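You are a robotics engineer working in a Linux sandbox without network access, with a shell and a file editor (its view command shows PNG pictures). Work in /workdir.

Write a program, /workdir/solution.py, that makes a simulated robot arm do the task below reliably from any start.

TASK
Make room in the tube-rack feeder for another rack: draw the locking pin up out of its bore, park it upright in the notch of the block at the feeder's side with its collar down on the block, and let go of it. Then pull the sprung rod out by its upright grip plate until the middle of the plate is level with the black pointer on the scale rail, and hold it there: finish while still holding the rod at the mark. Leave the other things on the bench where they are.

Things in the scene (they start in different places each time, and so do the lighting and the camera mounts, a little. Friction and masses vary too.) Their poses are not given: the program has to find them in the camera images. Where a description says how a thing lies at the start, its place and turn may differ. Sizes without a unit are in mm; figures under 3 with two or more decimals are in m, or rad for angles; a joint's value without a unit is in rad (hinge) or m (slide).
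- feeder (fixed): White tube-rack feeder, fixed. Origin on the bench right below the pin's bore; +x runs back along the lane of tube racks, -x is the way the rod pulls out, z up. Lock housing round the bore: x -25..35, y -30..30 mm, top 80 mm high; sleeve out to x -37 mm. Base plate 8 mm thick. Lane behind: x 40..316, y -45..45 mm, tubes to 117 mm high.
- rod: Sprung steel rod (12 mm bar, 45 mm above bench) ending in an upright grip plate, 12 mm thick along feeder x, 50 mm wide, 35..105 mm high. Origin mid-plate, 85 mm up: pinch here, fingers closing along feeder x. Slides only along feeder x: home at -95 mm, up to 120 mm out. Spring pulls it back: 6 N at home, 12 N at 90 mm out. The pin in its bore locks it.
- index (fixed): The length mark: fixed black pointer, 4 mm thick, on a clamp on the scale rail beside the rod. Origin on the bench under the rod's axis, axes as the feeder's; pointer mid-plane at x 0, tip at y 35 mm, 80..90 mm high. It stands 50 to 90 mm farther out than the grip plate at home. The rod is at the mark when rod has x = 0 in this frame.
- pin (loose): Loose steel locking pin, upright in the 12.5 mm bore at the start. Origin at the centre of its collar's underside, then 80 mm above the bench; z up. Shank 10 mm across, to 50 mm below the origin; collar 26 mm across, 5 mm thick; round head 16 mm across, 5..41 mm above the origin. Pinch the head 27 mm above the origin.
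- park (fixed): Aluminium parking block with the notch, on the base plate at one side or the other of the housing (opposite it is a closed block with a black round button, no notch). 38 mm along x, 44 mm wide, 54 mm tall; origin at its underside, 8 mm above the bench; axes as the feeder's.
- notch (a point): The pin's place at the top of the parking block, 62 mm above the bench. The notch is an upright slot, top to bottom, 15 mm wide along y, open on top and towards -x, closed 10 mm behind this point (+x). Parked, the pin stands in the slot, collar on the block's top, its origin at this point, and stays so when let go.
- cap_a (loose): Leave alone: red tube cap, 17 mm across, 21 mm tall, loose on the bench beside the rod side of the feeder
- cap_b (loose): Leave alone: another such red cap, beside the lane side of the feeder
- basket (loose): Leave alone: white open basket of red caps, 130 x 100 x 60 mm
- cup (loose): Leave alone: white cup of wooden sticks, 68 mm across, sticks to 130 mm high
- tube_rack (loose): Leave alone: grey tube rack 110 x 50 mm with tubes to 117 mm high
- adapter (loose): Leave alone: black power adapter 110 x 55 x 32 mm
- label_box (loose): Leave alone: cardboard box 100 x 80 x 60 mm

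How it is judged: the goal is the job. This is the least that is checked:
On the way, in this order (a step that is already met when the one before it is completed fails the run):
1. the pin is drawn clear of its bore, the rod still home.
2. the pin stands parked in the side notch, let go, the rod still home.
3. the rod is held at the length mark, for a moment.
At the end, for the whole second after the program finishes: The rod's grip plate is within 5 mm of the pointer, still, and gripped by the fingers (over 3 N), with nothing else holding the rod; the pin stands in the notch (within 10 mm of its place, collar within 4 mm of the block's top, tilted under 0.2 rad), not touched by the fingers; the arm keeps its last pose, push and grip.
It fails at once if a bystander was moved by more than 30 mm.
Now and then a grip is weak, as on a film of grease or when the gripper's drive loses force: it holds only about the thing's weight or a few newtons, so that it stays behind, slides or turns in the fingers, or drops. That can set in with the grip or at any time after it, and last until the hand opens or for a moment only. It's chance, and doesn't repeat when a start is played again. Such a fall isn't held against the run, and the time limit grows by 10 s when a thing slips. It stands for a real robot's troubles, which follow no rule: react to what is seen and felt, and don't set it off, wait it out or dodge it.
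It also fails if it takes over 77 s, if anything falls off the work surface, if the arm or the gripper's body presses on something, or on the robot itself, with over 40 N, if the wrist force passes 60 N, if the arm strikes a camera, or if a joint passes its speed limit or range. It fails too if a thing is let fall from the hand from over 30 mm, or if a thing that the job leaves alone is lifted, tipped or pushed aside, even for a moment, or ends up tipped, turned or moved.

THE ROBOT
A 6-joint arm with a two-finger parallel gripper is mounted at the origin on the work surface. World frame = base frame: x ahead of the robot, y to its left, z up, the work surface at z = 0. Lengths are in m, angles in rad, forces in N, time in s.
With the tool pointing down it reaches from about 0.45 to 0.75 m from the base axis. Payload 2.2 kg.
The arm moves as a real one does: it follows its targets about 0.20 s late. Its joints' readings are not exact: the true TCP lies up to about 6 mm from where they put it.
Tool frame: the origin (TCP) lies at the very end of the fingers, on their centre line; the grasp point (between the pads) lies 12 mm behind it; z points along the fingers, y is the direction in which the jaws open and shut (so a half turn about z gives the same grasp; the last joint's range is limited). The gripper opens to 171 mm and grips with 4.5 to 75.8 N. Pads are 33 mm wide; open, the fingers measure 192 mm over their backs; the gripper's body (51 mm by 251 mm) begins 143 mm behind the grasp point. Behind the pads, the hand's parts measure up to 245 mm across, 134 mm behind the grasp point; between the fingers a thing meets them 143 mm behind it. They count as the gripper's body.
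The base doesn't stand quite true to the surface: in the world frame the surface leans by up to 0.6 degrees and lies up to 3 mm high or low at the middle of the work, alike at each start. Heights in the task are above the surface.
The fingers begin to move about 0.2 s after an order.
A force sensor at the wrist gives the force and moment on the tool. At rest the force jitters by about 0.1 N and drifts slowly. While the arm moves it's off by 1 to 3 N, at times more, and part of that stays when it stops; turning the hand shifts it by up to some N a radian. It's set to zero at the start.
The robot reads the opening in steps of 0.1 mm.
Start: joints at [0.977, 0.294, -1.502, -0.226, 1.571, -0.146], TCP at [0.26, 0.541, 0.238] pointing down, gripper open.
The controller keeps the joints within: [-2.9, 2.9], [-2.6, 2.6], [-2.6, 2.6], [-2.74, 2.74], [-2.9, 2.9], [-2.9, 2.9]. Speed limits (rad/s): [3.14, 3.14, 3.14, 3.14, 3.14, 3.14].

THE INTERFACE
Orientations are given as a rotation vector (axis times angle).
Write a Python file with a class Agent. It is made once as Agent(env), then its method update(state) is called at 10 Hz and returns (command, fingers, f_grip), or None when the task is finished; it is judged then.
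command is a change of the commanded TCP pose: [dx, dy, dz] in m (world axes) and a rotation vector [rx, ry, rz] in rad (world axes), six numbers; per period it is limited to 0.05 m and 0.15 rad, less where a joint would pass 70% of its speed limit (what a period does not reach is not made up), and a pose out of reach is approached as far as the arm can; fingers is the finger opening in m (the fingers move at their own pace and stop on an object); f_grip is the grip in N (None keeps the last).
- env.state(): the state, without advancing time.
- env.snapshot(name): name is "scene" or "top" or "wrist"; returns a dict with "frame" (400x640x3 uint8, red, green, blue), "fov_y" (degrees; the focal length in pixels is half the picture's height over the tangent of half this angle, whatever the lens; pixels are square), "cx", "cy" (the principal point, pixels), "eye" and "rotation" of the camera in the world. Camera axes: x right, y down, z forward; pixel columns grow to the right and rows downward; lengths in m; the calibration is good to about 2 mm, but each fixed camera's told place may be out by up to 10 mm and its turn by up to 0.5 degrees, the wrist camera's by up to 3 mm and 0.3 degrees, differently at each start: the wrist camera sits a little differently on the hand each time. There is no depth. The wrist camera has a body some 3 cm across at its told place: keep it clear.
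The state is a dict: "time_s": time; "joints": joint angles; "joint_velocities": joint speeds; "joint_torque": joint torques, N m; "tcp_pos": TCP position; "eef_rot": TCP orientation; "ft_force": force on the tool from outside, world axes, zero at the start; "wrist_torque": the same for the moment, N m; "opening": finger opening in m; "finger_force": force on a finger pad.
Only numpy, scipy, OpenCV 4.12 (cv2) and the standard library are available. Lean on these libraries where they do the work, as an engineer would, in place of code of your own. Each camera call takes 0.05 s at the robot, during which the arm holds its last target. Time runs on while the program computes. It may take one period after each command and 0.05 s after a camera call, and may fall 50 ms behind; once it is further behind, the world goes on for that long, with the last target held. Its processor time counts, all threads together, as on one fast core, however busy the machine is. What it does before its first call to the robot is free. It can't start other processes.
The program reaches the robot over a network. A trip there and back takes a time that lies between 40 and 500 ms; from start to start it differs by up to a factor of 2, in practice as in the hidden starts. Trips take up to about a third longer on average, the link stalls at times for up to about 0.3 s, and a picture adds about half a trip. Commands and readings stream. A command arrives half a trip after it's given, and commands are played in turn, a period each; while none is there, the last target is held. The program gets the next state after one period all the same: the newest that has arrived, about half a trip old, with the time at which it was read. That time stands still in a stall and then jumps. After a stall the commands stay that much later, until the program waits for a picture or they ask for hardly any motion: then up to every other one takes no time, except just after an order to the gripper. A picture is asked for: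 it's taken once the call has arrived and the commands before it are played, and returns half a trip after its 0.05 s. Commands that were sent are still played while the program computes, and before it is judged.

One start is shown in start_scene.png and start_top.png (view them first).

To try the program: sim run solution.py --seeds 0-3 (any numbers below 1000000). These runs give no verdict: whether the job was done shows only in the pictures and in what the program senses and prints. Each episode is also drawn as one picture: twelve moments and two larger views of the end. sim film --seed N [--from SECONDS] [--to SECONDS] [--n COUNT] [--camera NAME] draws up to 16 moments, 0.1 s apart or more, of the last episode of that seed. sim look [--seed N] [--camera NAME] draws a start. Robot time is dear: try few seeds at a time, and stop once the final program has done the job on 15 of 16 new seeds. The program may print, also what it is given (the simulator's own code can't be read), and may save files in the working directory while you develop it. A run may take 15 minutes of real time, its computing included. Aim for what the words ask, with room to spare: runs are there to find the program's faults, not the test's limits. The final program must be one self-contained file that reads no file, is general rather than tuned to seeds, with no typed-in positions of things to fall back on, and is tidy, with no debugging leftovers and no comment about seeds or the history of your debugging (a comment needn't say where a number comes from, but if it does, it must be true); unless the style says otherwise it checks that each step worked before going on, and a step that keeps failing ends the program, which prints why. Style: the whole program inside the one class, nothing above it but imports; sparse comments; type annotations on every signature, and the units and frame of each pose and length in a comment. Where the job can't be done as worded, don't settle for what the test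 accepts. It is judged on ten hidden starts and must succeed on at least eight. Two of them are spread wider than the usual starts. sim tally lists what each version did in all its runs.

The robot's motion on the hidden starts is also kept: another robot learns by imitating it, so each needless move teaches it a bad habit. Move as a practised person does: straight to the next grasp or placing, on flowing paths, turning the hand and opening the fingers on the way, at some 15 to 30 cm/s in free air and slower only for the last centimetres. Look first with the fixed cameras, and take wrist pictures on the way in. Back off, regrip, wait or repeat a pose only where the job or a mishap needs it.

View /workdir/start_scene.png

View /workdir/start_top.png

```bash
cd /workdir; ls -la; sim --help; sim run --help; sim look --help; sim film --help; nproc; python3 -c "import cv2,scipy,numpy;print(cv2.__version__,scipy.__version__,numpy.__version__)"
```

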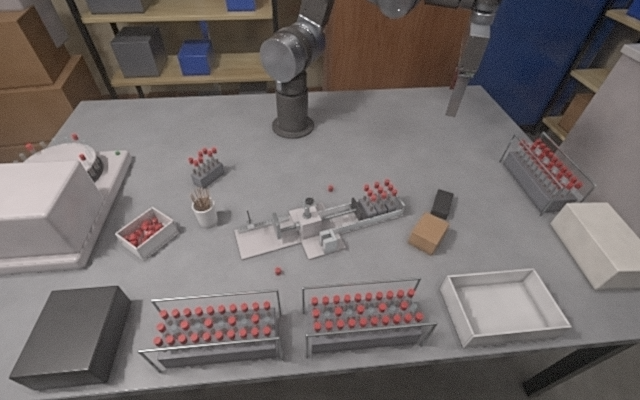

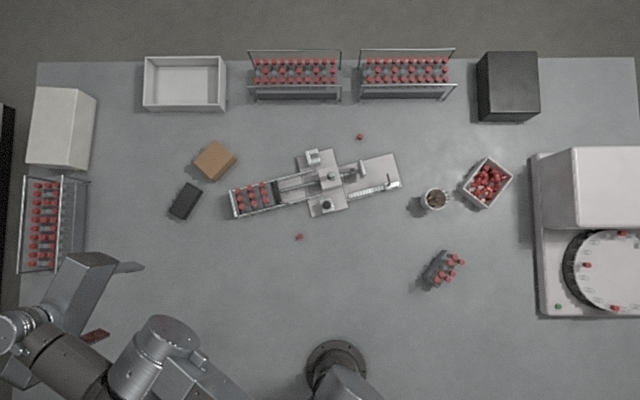

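```text
total 716
drwxr-xr-x  3 agent agent   4096 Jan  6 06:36 .
drwxr-xr-x 23 root  root    4096 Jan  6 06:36 ..
drwxr-xr-x  2 agent agent   4096 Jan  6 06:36 pics
-rw-r--r--  1 agent agent 372102 Jan  1  1970 start_scene.png
-rw-r--r--  1 agent agent 345909 Jan  1  1970 start_top.png
usage: sim [-h] {run,look,film,tally} ...

positional arguments:
  {run,look,film,tally}

options:
  -h, --help            show this help message and exit
usage: sim run [-h] [--seeds SEEDS] [--film] program

positional arguments:
  program

options:
  -h, --help     show this help message and exit
  --seeds SEEDS
  --film
usage: sim look [-h] [--seed SEED] [--camera CAMERA]

options:
  -h, --help       show this help message and exit
  --seed SEED
  --camera CAMERA
usage: sim film [-h] [--seed SEED] [--from START] [--to STOP] [--n N]
                [--camera CAMERA]

options:
  -h, --help       show this help message and exit
  --seed SEED
  --from START
  --to STOP
  --n N
  --camera CAMERA
4
4.12.0 1.16.1 2.3.5
```

```bash
cd /workdir; for s in 0 1 2 3 4 5; do sim look --seed $s --camera top; done; sim look --seed 0 --camera wrist;  sim look --seed 0; ls pics; sim tally
```

```text
picture: /workdir/pics/look_1.png
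picture: /workdir/pics/look_2.png
picture: /workdir/pics/look_3.png
picture: /workdir/pics/look_4.png
picture: /workdir/pics/look_5.png
picture: /workdir/pics/look_6.png
picture: /workdir/pics/look_7.png
picture: /workdir/pics/look_8.png
look_1.png
look_2.png
look_3.png
look_4.png
look_5.png
look_6.png
look_7.png
look_8.png
no runs yet
```

```bash
cd /workdir; python3 -c "
import cv2,numpy as np
I=[cv2.imread(f'pics/look_{i}.png') for i in range(1,9)]
print([i.shape for i in I])
I=[cv2.resize(i,(640,400)) for i in I]
cv2.imwrite('m.png',np.vstack([np.hstack(I[i:i+2]) for i in range(0,8,2)]))
"
```

View /workdir/m.png

```text
[(400, 640, 3), (400, 640, 3), (400, 640, 3), (400, 640, 3), (400, 640, 3), (400, 640, 3), (400, 640, 3), (400, 640, 3)]
```

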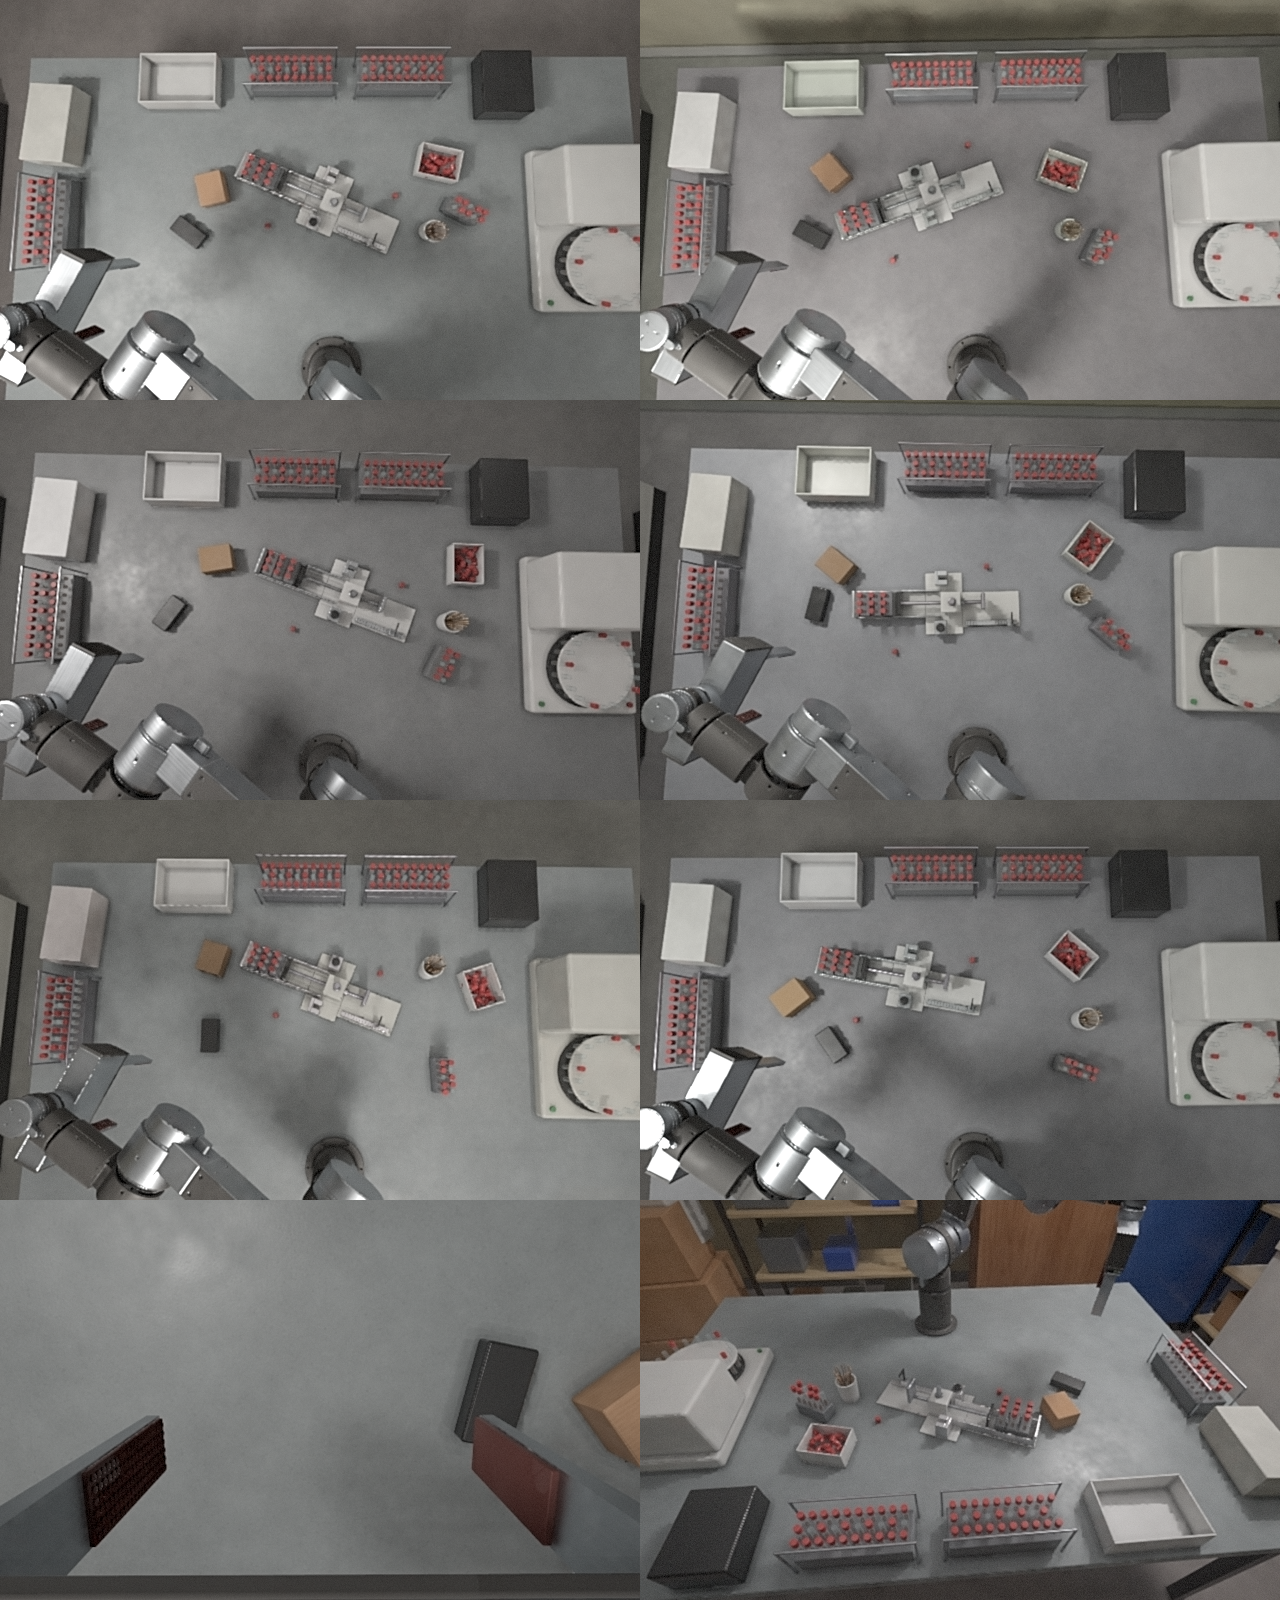

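```bash
cd /workdir; mkdir -p d; cat > explore.py <<'E'
import numpy as np, pickle, time
from scipy.spatial.transform import Rotation as R
class Agent:
    def __init__(s, env):
        s.env=env; s.log=[]; s.shots=[]; s.g=s.run()
    def shot(s,n):
        t=s.env.state()['time_s']
        d=s.env.snapshot(n); st=s.env.state(); s.shots.append((n,d,st))
        print(n,t,st['time_s'],{k:np.round(v,4).tolist() for k,v in d.items() if k!='frame'})
    def update(s,st):
        s.st=st; s.log.append(st)
        try: return next(s.g)
        except StopIteration:
            pickle.dump((s.shots,s.log,s.cmds),open('/workdir/d/ex_%d.pkl'%time.time(),'wb')); return None
    def move(s,p,r,n,o):
        p0,r0=s.p.copy(),s.r; dv=(r*r0.inv()).as_rotvec()
        for i in range(1,n+1):
            u=i/n; u=u*u*(3-2*u)
            pn=p0+u*(np.array(p)-p0); rn=R.from_rotvec(u*dv)*r0
            c=np.r_[pn-s.p,(rn*s.r.inv()).as_rotvec()]; s.p,s.r=pn,rn
            s.cmds.append((s.st['time_s'],s.p,s.r.as_rotvec()))
            yield c,o,20
        for i in range(7):
            s.cmds.append((s.st['time_s'],s.p,s.r.as_rotvec()))
            yield np.zeros(6),o,20
    def run(s):
        s.cmds=[]
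        print(s.st)
        s.p=np.array(s.st['tcp_pos']); s.r=R.from_rotvec(s.st['eef_rot']); print(s.r.as_matrix())
        for n in('top','scene','wrist'): s.shot(n)
        D=lambda a:R.from_euler('z',a)*R.from_rotvec([np.pi,0,0])
        a0=np.arctan2(*s.r.as_matrix()[[1,0],0]); print('yaw',a0)
        a=0 if abs(a0)<1.57 else np.pi
        for p,aa,n in [((.55,.1,.25),a+.3,25),((.55,0,.22),a,10),((.55,-.04,.16),a,10),((.6,-.1,.16),a-.3,10),((.55,0,.2),a+1.4,20)]:
            yield from s.move(p,D(aa),n,.08)
            s.shot('wrist'); print(s.st['joints'],s.st['tcp_pos'],s.p,s.st['ft_force'])
        s.shot('top');s.shot('scene')
E
sim run explore.py --seeds 3
```

```text
seed 3: ran (15.57 s)
  peaks (forces smoothed over 0.04 s; joint_speed as a share of its limit): {'wrist_N': 1.02, 'joint_speed': 0.36}
  printed:
    {'time_s': 0.0, 'joints': array([ 0.97665533,  0.29434374, -1.50241011, -0.22032604,  1.57090111,
           -0.1463002 ]), 'joint_velocities': array([-3.05126270e-03,  2.23653528e-04,  7.72993808e-04, -3.26411434e-04,
           -1.88304687e-03,  2.59278327e-05]), 'joint_torque': array([ 1.39376972e-01, -4.64426278e+01,  3.04001530e+01, -6.34069466e+00,
           -2.06532748e-02, -4.26735622e-03]), 'tcp_pos': array([0.25880489, 0.53936802, 0.23719001]), 'eef_rot': array([ 2.6574112 ,  1.67153784, -0.00815512]), 'ft_force': array([0., 0., 0.]), 'wrist_torque': array([-0.00379137,  0.00059383,  0.00289025]), 'finger_force': 0.0, 'opening': 0.171456}
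    [[ 4.33011547e-01  9.01382553e-01 -3.23929544e-03]
     [ 9.01371250e-01 -4.33022676e-01 -4.60772102e-03]
     [-5.55600771e-03 -9.24611374e-04 -9.99984138e-01]]
    top 0.0 0.2167 {'fov_y': 55.8884, 'cx': 324.4333, 'cy': 196.5604, 'eye': [0.418, 0.0262, 1.2403], 'rotation': [-2.2023, 2.152, -0.0675]}
    scene 0.2167 0.4833 {'fov_y': 62.4446, 'cx': 312.8565, 'cy': 200.0881, 'eye': [1.2321, -0.0383, 0.8143], 'rotation': [-1.844, -1.6947, 0.6721]}
    wrist 0.4833 0.8333 {'fov_y': 48.5416, 'cx': 319.1646, 'cy': 198.8302, 'eye': [0.2929, 0.6066, 0.4755], 'rotation': [2.8564, -0.6521, -0.0712]}
    yaw 1.122957796046557
    wrist 4.0333 4.3667 {'fov_y': 48.5416, 'cx': 319.1646, 'cy': 198.8302, 'eye': [0.6208, 0.122, 0.4903], 'rotation': [2.3897, -1.7639, -0.1799]}
    [ 0.02581172  0.15532454 -1.63457249 -0.22487758  1.57148384 -0.27501014] [0.55081654 0.10191823 0.25139318] [0.55 0.1  0.25] [ 0.09462485 -0.44494921 -0.40689966]
    wrist 6.0833 6.425 {'fov_y': 48.5416, 'cx': 319.1646, 'cy': 198.8302, 'eye': [0.6237, 0.0004, 0.4604], 'rotation': [2.1116, -2.1137, -0.2161]}
    [-0.15599904  0.15285933 -1.74587552 -0.33382409  1.57080763 -0.15682138] [0.55107293 0.00185755 0.22145725] [0.55 0.   0.22] [ 0.18926038 -0.66353203 -0.50363288]
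    wrist 8.1 8.45 {'fov_y': 48.5416, 'cx': 319.1646, 'cy': 198.8302, 'eye': [0.6238, -0.0396, 0.4004], 'rotation': [2.1115, -2.1139, -0.2158]}
    [-0.22865712  0.2388724  -1.8695333  -0.54389983  1.57108811 -0.22894073] [ 0.55119655 -0.03839634  0.16172058] [ 0.55 -0.04  0.16] [ 0.13024793 -0.74621967 -0.31182723]
    wrist 10.1583 10.5083 {'fov_y': 48.5416, 'cx': 319.1646, 'cy': 198.8302, 'eye': [0.6701, -0.121, 0.4003], 'rotation': [1.7842, -2.4223, -0.2482]}
    [-0.30571247  0.40119547 -1.64394366 -0.48005969  1.56997865 -0.00648338] [ 0.6009067  -0.09822038  0.16143072] [ 0.6  -0.1   0.16] [-0.03706119 -0.84732858 -0.34046632]
    wrist 13.2167 13.5917 {'fov_y': 48.5416, 'cx': 319.1646, 'cy': 198.8302, 'eye': [0.5646, 0.0729, 0.4403], 'rotation': [2.9258, -0.2525, -0.0236]}
    [-0.16025465  0.17857194 -1.78634492 -0.3950758   1.57614866 -1.55911096] [0.55105553 0.00123383 0.20124752] [0.55 0.   0.2 ] [-0.3399803  -0.08237673 -0.45257942]
    top 13.5917 13.9 {'fov_y': 55.8884, 'cx': 324.4333, 'cy': 196.5604, 'eye': [0.418, 0.0262, 1.2403], 'rotation': [-2.2023, 2.152, -0.0675]}
    scene 13.9 14.1917 {'fov_y': 62.4446, 'cx': 312.8565, 'cy': 200.0881, 'eye': [1.2321, -0.0383, 0.8143], 'rotation': [-1.844, -1.6947, 0.6721]}
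seed 3 drawn, picture: /workdir/pics/film_1_3.png
1 run
```

```bash
cd /workdir; python3 -c "
import cv2,numpy as np,pickle,glob
from scipy.spatial.transform import Rotation as R
S,L,C=pickle.load(open(sorted(glob.glob('d/ex_*'))[-1],'rb'))
for i,(n,d,st) in enumerate(S):
    cv2.imwrite(f'd/s{i}.png',cv2.resize(d['frame'][...,::-1],None,fx=2,fy=2,interpolation=cv2.INTER_CUBIC))
    if n=='wrist':
        r=R.from_rotvec(st['eef_rot']); print(r.inv().apply(d['eye']-st['tcp_pos']),(r.inv()*R.from_rotvec(d['rotation'])).as_matrix().round(3).tolist())
for l,c in zip(L[:70],C): print(round(l['time_s'],3),c[1].round(4),l['tcp_pos'].round(4),l['opening'],l['ft_force'].round(2))
f=S[0][1]['frame'][130:270,190:420,::-1]; cv2.imwrite('d/tz.png',cv2.resize(f,None,fx=5,fy=5,interpolation=cv2.INTER_CUBIC))
"
```

View /workdir/d/s4.png

View /workdir/d/s5.png

View /workdir/d/s6.png

View /workdir/d/s7.png

View /workdir/d/tz.png

```text
[ 0.07406003  0.00141892 -0.23857697] [[-0.001, -0.978, -0.209], [1.0, -0.001, 0.0], [-0.001, -0.209, 0.978]]
[ 0.07403875  0.00129259 -0.23862185] [[-0.001, -0.978, -0.209], [1.0, -0.001, 0.0], [-0.001, -0.209, 0.978]]
[ 0.07405718  0.00130665 -0.23861434] [[-0.001, -0.978, -0.209], [1.0, -0.001, 0.0], [-0.001, -0.209, 0.978]]
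[ 0.07406951  0.00136734 -0.23867649] [[-0.001, -0.978, -0.209], [1.0, -0.001, 0.0], [-0.001, -0.209, 0.978]]
[ 0.07403178  0.00134156 -0.23862316] [[-0.001, -0.978, -0.209], [1.0, -0.001, 0.0], [-0.001, -0.209, 0.978]]
[ 0.07402226  0.00142777 -0.23859951] [[-0.001, -0.978, -0.209], [1.0, -0.001, 0.0], [-0.001, -0.209, 0.978]]
0.0 [0.2602 0.5373 0.2372] [0.2588 0.5394 0.2372] 0.171456 [0. 0. 0.]
0.933 [0.2641 0.5314 0.2374] [0.2588 0.5394 0.2372] 0.171456 [-0.09 -0.08 -0.  ]
1.033 [0.2704 0.5219 0.2377] [0.2589 0.5394 0.2373] 0.171456 [-0.09 -0.04 -0.16]
1.117 [0.2788 0.5092 0.2381] [0.2588 0.5393 0.2374] 0.171456 [-0.04  0.16 -0.61]
1.233 [0.2891 0.4937 0.2385] [0.2606 0.5385 0.2386] 0.169404 [-0.72  0.67  0.32]
1.325 [0.3011 0.4756 0.239 ] [0.2633 0.5345 0.2385] 0.15971400000000002 [-0.4   0.38  0.03]
1.417 [0.3145 0.4553 0.2396] [0.268  0.5277 0.2386] 0.148314 [ 0.18  0.3  -0.3 ]
1.525 [0.3292 0.4332 0.2403] [0.276  0.5163 0.2393] 0.134634 [-1.14 -0.93 -0.57]
1.625 [0.3448 0.4095 0.241 ] [0.2855 0.5026 0.24  ] 0.121866 [-1.26 -0.05  0.32]
1.717 [0.3613 0.3847 0.2417] [0.2956 0.4876 0.2405] 0.110238 [ 1.07 -0.17  1.33]
1.808 [0.3783 0.359  0.2424] [0.3065 0.4716 0.2413] 0.09861 [ 1.36 -1.39 -0.75]
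1.9 [0.3957 0.3329 0.2432] [0.3164 0.4565 0.242 ] 0.086982 [-0.39 -0.38 -2.12]
2.017 [0.4131 0.3065 0.244 ] [0.3322 0.4328 0.2426] 0.080598 [-1.13  1.82  0.64]
2.133 [0.4305 0.2803 0.2447] [0.3502 0.4061 0.2436] 0.080028 [-0.83 -0.84  0.9 ]
2.225 [0.4475 0.2547 0.2455] [0.3652 0.3837 0.2445] 0.080028 [ 0.5  -0.37  0.3 ]
2.325 [0.464  0.2298 0.2462] [0.3822 0.3584 0.2454] 0.080028 [1.63 0.09 0.11]
2.417 [0.4796 0.2062 0.2469] [0.3983 0.3349 0.2464] 0.080028 [-0.74 -1.08  2.98]
2.508 [0.4943 0.184  0.2475] [0.4142 0.311  0.2472] 0.080028 [-1.08 -1.01 -0.37]
2.633 [0.5077 0.1638 0.2481] [0.4355 0.2785 0.248 ] 0.080028 [ 2.62  0.23 -2.17]
2.733 [0.5197 0.1457 0.2487] [0.4514 0.2529 0.2483] 0.080028 [1.44 0.13 0.19]
2.825 [0.53   0.1301 0.2491] [0.4665 0.2304 0.2495] 0.080028 [0.26 0.24 0.52]
2.933 [0.5384 0.1175 0.2495] [0.483  0.2051 0.25  ] 0.080028 [-0.39 -1.05 -1.02]
3.025 [0.5447 0.108  0.2498] [0.496  0.185  0.2505] 0.080028 [ 0.08 -1.63 -0.18]
3.133 [0.5486 0.1021 0.2499] [0.5101 0.1633 0.251 ] 0.080028 [-0.46 -0.33 -0.3 ]
3.233 [0.55 0.1  0.25] [0.5215 0.1456 0.2514] 0.080028 [ 0.65 -1.89 -0.29]
3.333 [0.55 0.1  0.25] [0.5313 0.1305 0.2517] 0.080028 [ 1.04 -2.7  -0.5 ]
3.417 [0.55 0.1  0.25] [0.538  0.1206 0.2517] 0.080028 [-0.08 -0.69  0.11]
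3.517 [0.55 0.1  0.25] [0.5441 0.1115 0.2513] 0.080028 [ 0.22 -0.66 -0.  ]
3.617 [0.55 0.1  0.25] [0.5478 0.106  0.2511] 0.080028 [ 0.47 -1.01 -0.54]
3.725 [0.55 0.1  0.25] [0.5497 0.1034 0.2512] 0.080028 [ 0.12 -0.61 -0.23]
3.783 [0.55 0.1  0.25] [0.5502 0.1028 0.2513] 0.080028 [ 0.21 -0.58 -0.17]
3.908 [0.55 0.1  0.25] [0.5506 0.1022 0.2515] 0.080028 [-0.02 -0.22 -0.34]
4.033 [0.55   0.0972 0.2492] [0.5508 0.1019 0.2514] 0.080028 [ 0.09 -0.44 -0.41]
4.467 [0.55   0.0896 0.2469] [0.551  0.1015 0.2513] 0.080028 [-0.17 -0.32 -0.28]
4.583 [0.55   0.0784 0.2435] [0.551  0.1015 0.2513] 0.080028 [-0.2  -0.39 -0.23]
4.675 [0.55   0.0648 0.2394] [0.551  0.1013 0.2513] 0.080028 [-0.2   0.03 -0.25]
4.767 [0.55  0.05  0.235] [0.5513 0.0997 0.2511] 0.080028 [-0.66  0.28 -0.28]
4.867 [0.55   0.0352 0.2306] [0.5511 0.0949 0.2489] 0.080028 [-0.08  1.16 -0.8 ]
4.95 [0.55   0.0216 0.2265] [0.551  0.088  0.2467] 0.080028 [-1.25  0.38 -0.72]
5.058 [0.55   0.0104 0.2231] [0.5512 0.076  0.2435] 0.080028 [ 0.87 -0.54  0.1 ]
5.158 [0.55   0.0028 0.2208] [0.5512 0.0627 0.2396] 0.080028 [ 0.98 -1.07 -0.16]
5.267 [0.55 0.   0.22] [0.5512 0.0472 0.235 ] 0.080028 [ 1.36 -1.37 -1.15]
5.367 [0.55 0.   0.22] [0.5512 0.0334 0.231 ] 0.080028 [ 1.39 -0.91  0.1 ]
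5.475 [0.55 0.   0.22] [0.5514 0.0202 0.2278] 0.080028 [ 0.14 -0.59 -0.66]
5.55 [0.55 0.   0.22] [0.5513 0.0129 0.2254] 0.080028 [ 1.13 -1.72 -1.36]
5.675 [0.55 0.   0.22] [0.551  0.0054 0.2226] 0.080028 [ 0.1  -1.24 -0.09]
5.742 [0.55 0.   0.22] [0.551  0.0037 0.2221] 0.080028 [ 0.1  -0.67 -0.01]
5.858 [0.55 0.   0.22] [0.5512 0.0025 0.2218] 0.080028 [ 0.24 -0.89 -0.23]
5.983 [0.55 0.   0.22] [0.5511 0.002  0.2216] 0.080028 [ 0.14 -0.64 -0.32]
6.083 [ 0.55   -0.0011  0.2183] [0.5511 0.0019 0.2215] 0.080028 [ 0.19 -0.66 -0.5 ]
6.5 [ 0.55   -0.0042  0.2138] [0.551  0.0015 0.2213] 0.080028 [ 0.24 -0.51 -0.22]
6.625 [ 0.55   -0.0086  0.207 ] [0.551  0.0015 0.2213] 0.080028 [ 0.21 -0.5  -0.22]
6.725 [ 0.55   -0.0141  0.1989] [0.5511 0.0014 0.2212] 0.080028 [ 0.42 -0.22 -0.06]
6.8 [ 0.55 -0.02  0.19] [0.5513 0.0008 0.2206] 0.080028 [ 0.24 -0.36 -0.05]
6.917 [ 0.55   -0.0259  0.1811] [ 0.5514 -0.0017  0.217 ] 0.080028 [ 0.8  -0.58  0.32]
7.008 [ 0.55   -0.0314  0.173 ] [ 0.5513 -0.005   0.2118] 0.080028 [ 0.97 -0.7  -0.07]
7.1 [ 0.55   -0.0358  0.1662] [ 0.5511 -0.0092  0.2053] 0.080028 [ 0.98 -0.27 -0.33]
7.217 [ 0.55   -0.0389  0.1617] [ 0.5511 -0.0155  0.1957] 0.080028 [ 0.34 -0.72 -0.76]
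7.308 [ 0.55 -0.04  0.16] [ 0.5507 -0.0205  0.1879] 0.080028 [-0.37 -1.59 -1.2 ]
7.417 [ 0.55 -0.04  0.16] [ 0.5511 -0.0258  0.1805] 0.080028 [ 0.11 -0.58 -0.58]
7.492 [ 0.55 -0.04  0.16] [ 0.5512 -0.0294  0.1752] 0.080028 [ 0.82 -0.93 -0.05]
7.625 [ 0.55 -0.04  0.16] [ 0.5507 -0.0346  0.1669] 0.080028 [ 0.45 -0.76 -0.89]
7.717 [ 0.55 -0.04  0.16] [ 0.5507 -0.0368  0.1636] 0.080028 [ 0.07 -1.36 -0.56]
7.825 [ 0.55 -0.04  0.16] [ 0.551  -0.0379  0.1624] 0.080028 [-0.06 -1.13 -0.34]
7.917 [ 0.55 -0.04  0.16] [ 0.5513 -0.0383  0.1622] 0.080028 [ 0.03 -0.8  -0.22]
8.025 [ 0.55 -0.04  0.16] [ 0.5513 -0.0384  0.1619] 0.080028 [-0.01 -0.68 -0.1 ]
8.1 [ 0.5514 -0.0417  0.16  ] [ 0.5512 -0.0384  0.1617] 0.080028 [ 0.13 -0.75 -0.31]
8.575 [ 0.5552 -0.0462  0.16  ] [ 0.551  -0.0385  0.1613] 0.080028 [ 0.13 -0.86 -0.39]
8.65 [ 0.5608 -0.053   0.16  ] [ 0.551  -0.0385  0.1613] 0.080028 [ 0.09 -0.79 -0.35]
8.75 [ 0.5676 -0.0611  0.16  ] [ 0.551  -0.0386  0.1612] 0.080028 [ 0.04 -0.53 -0.28]
```

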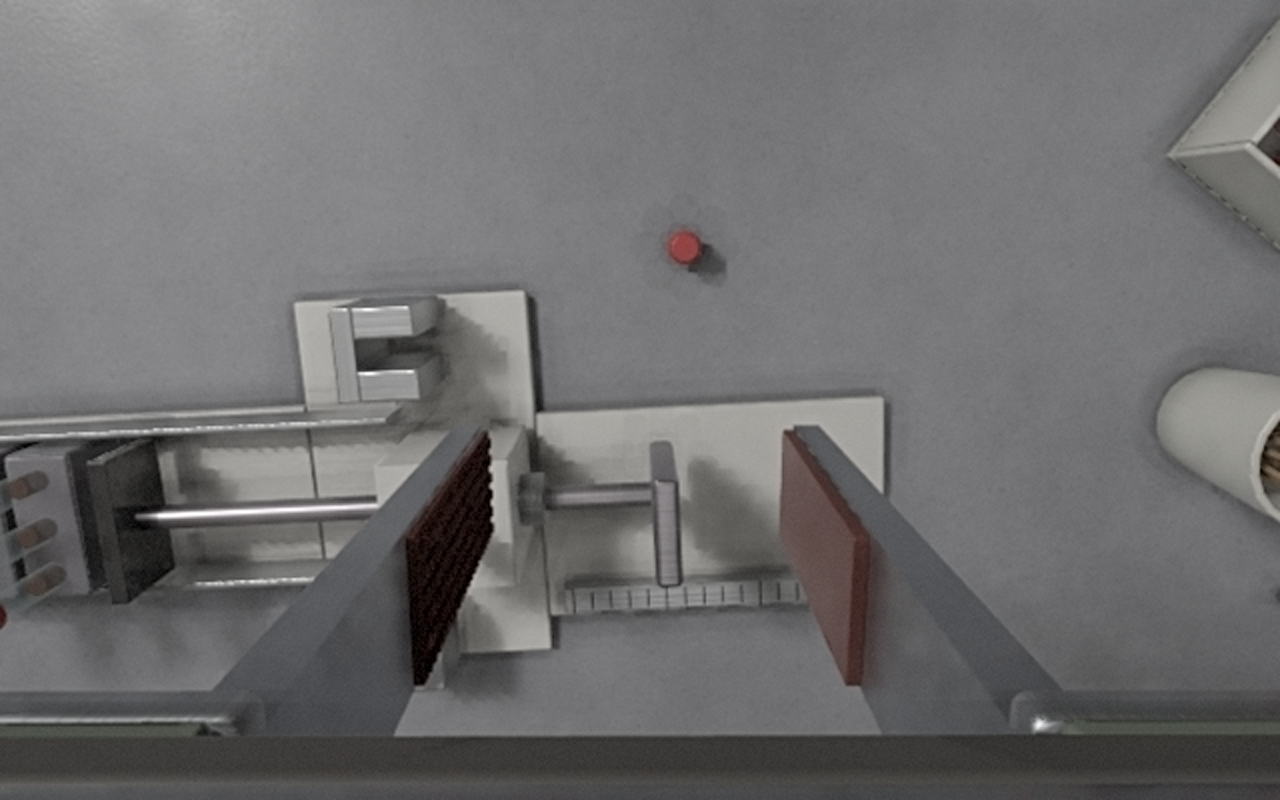

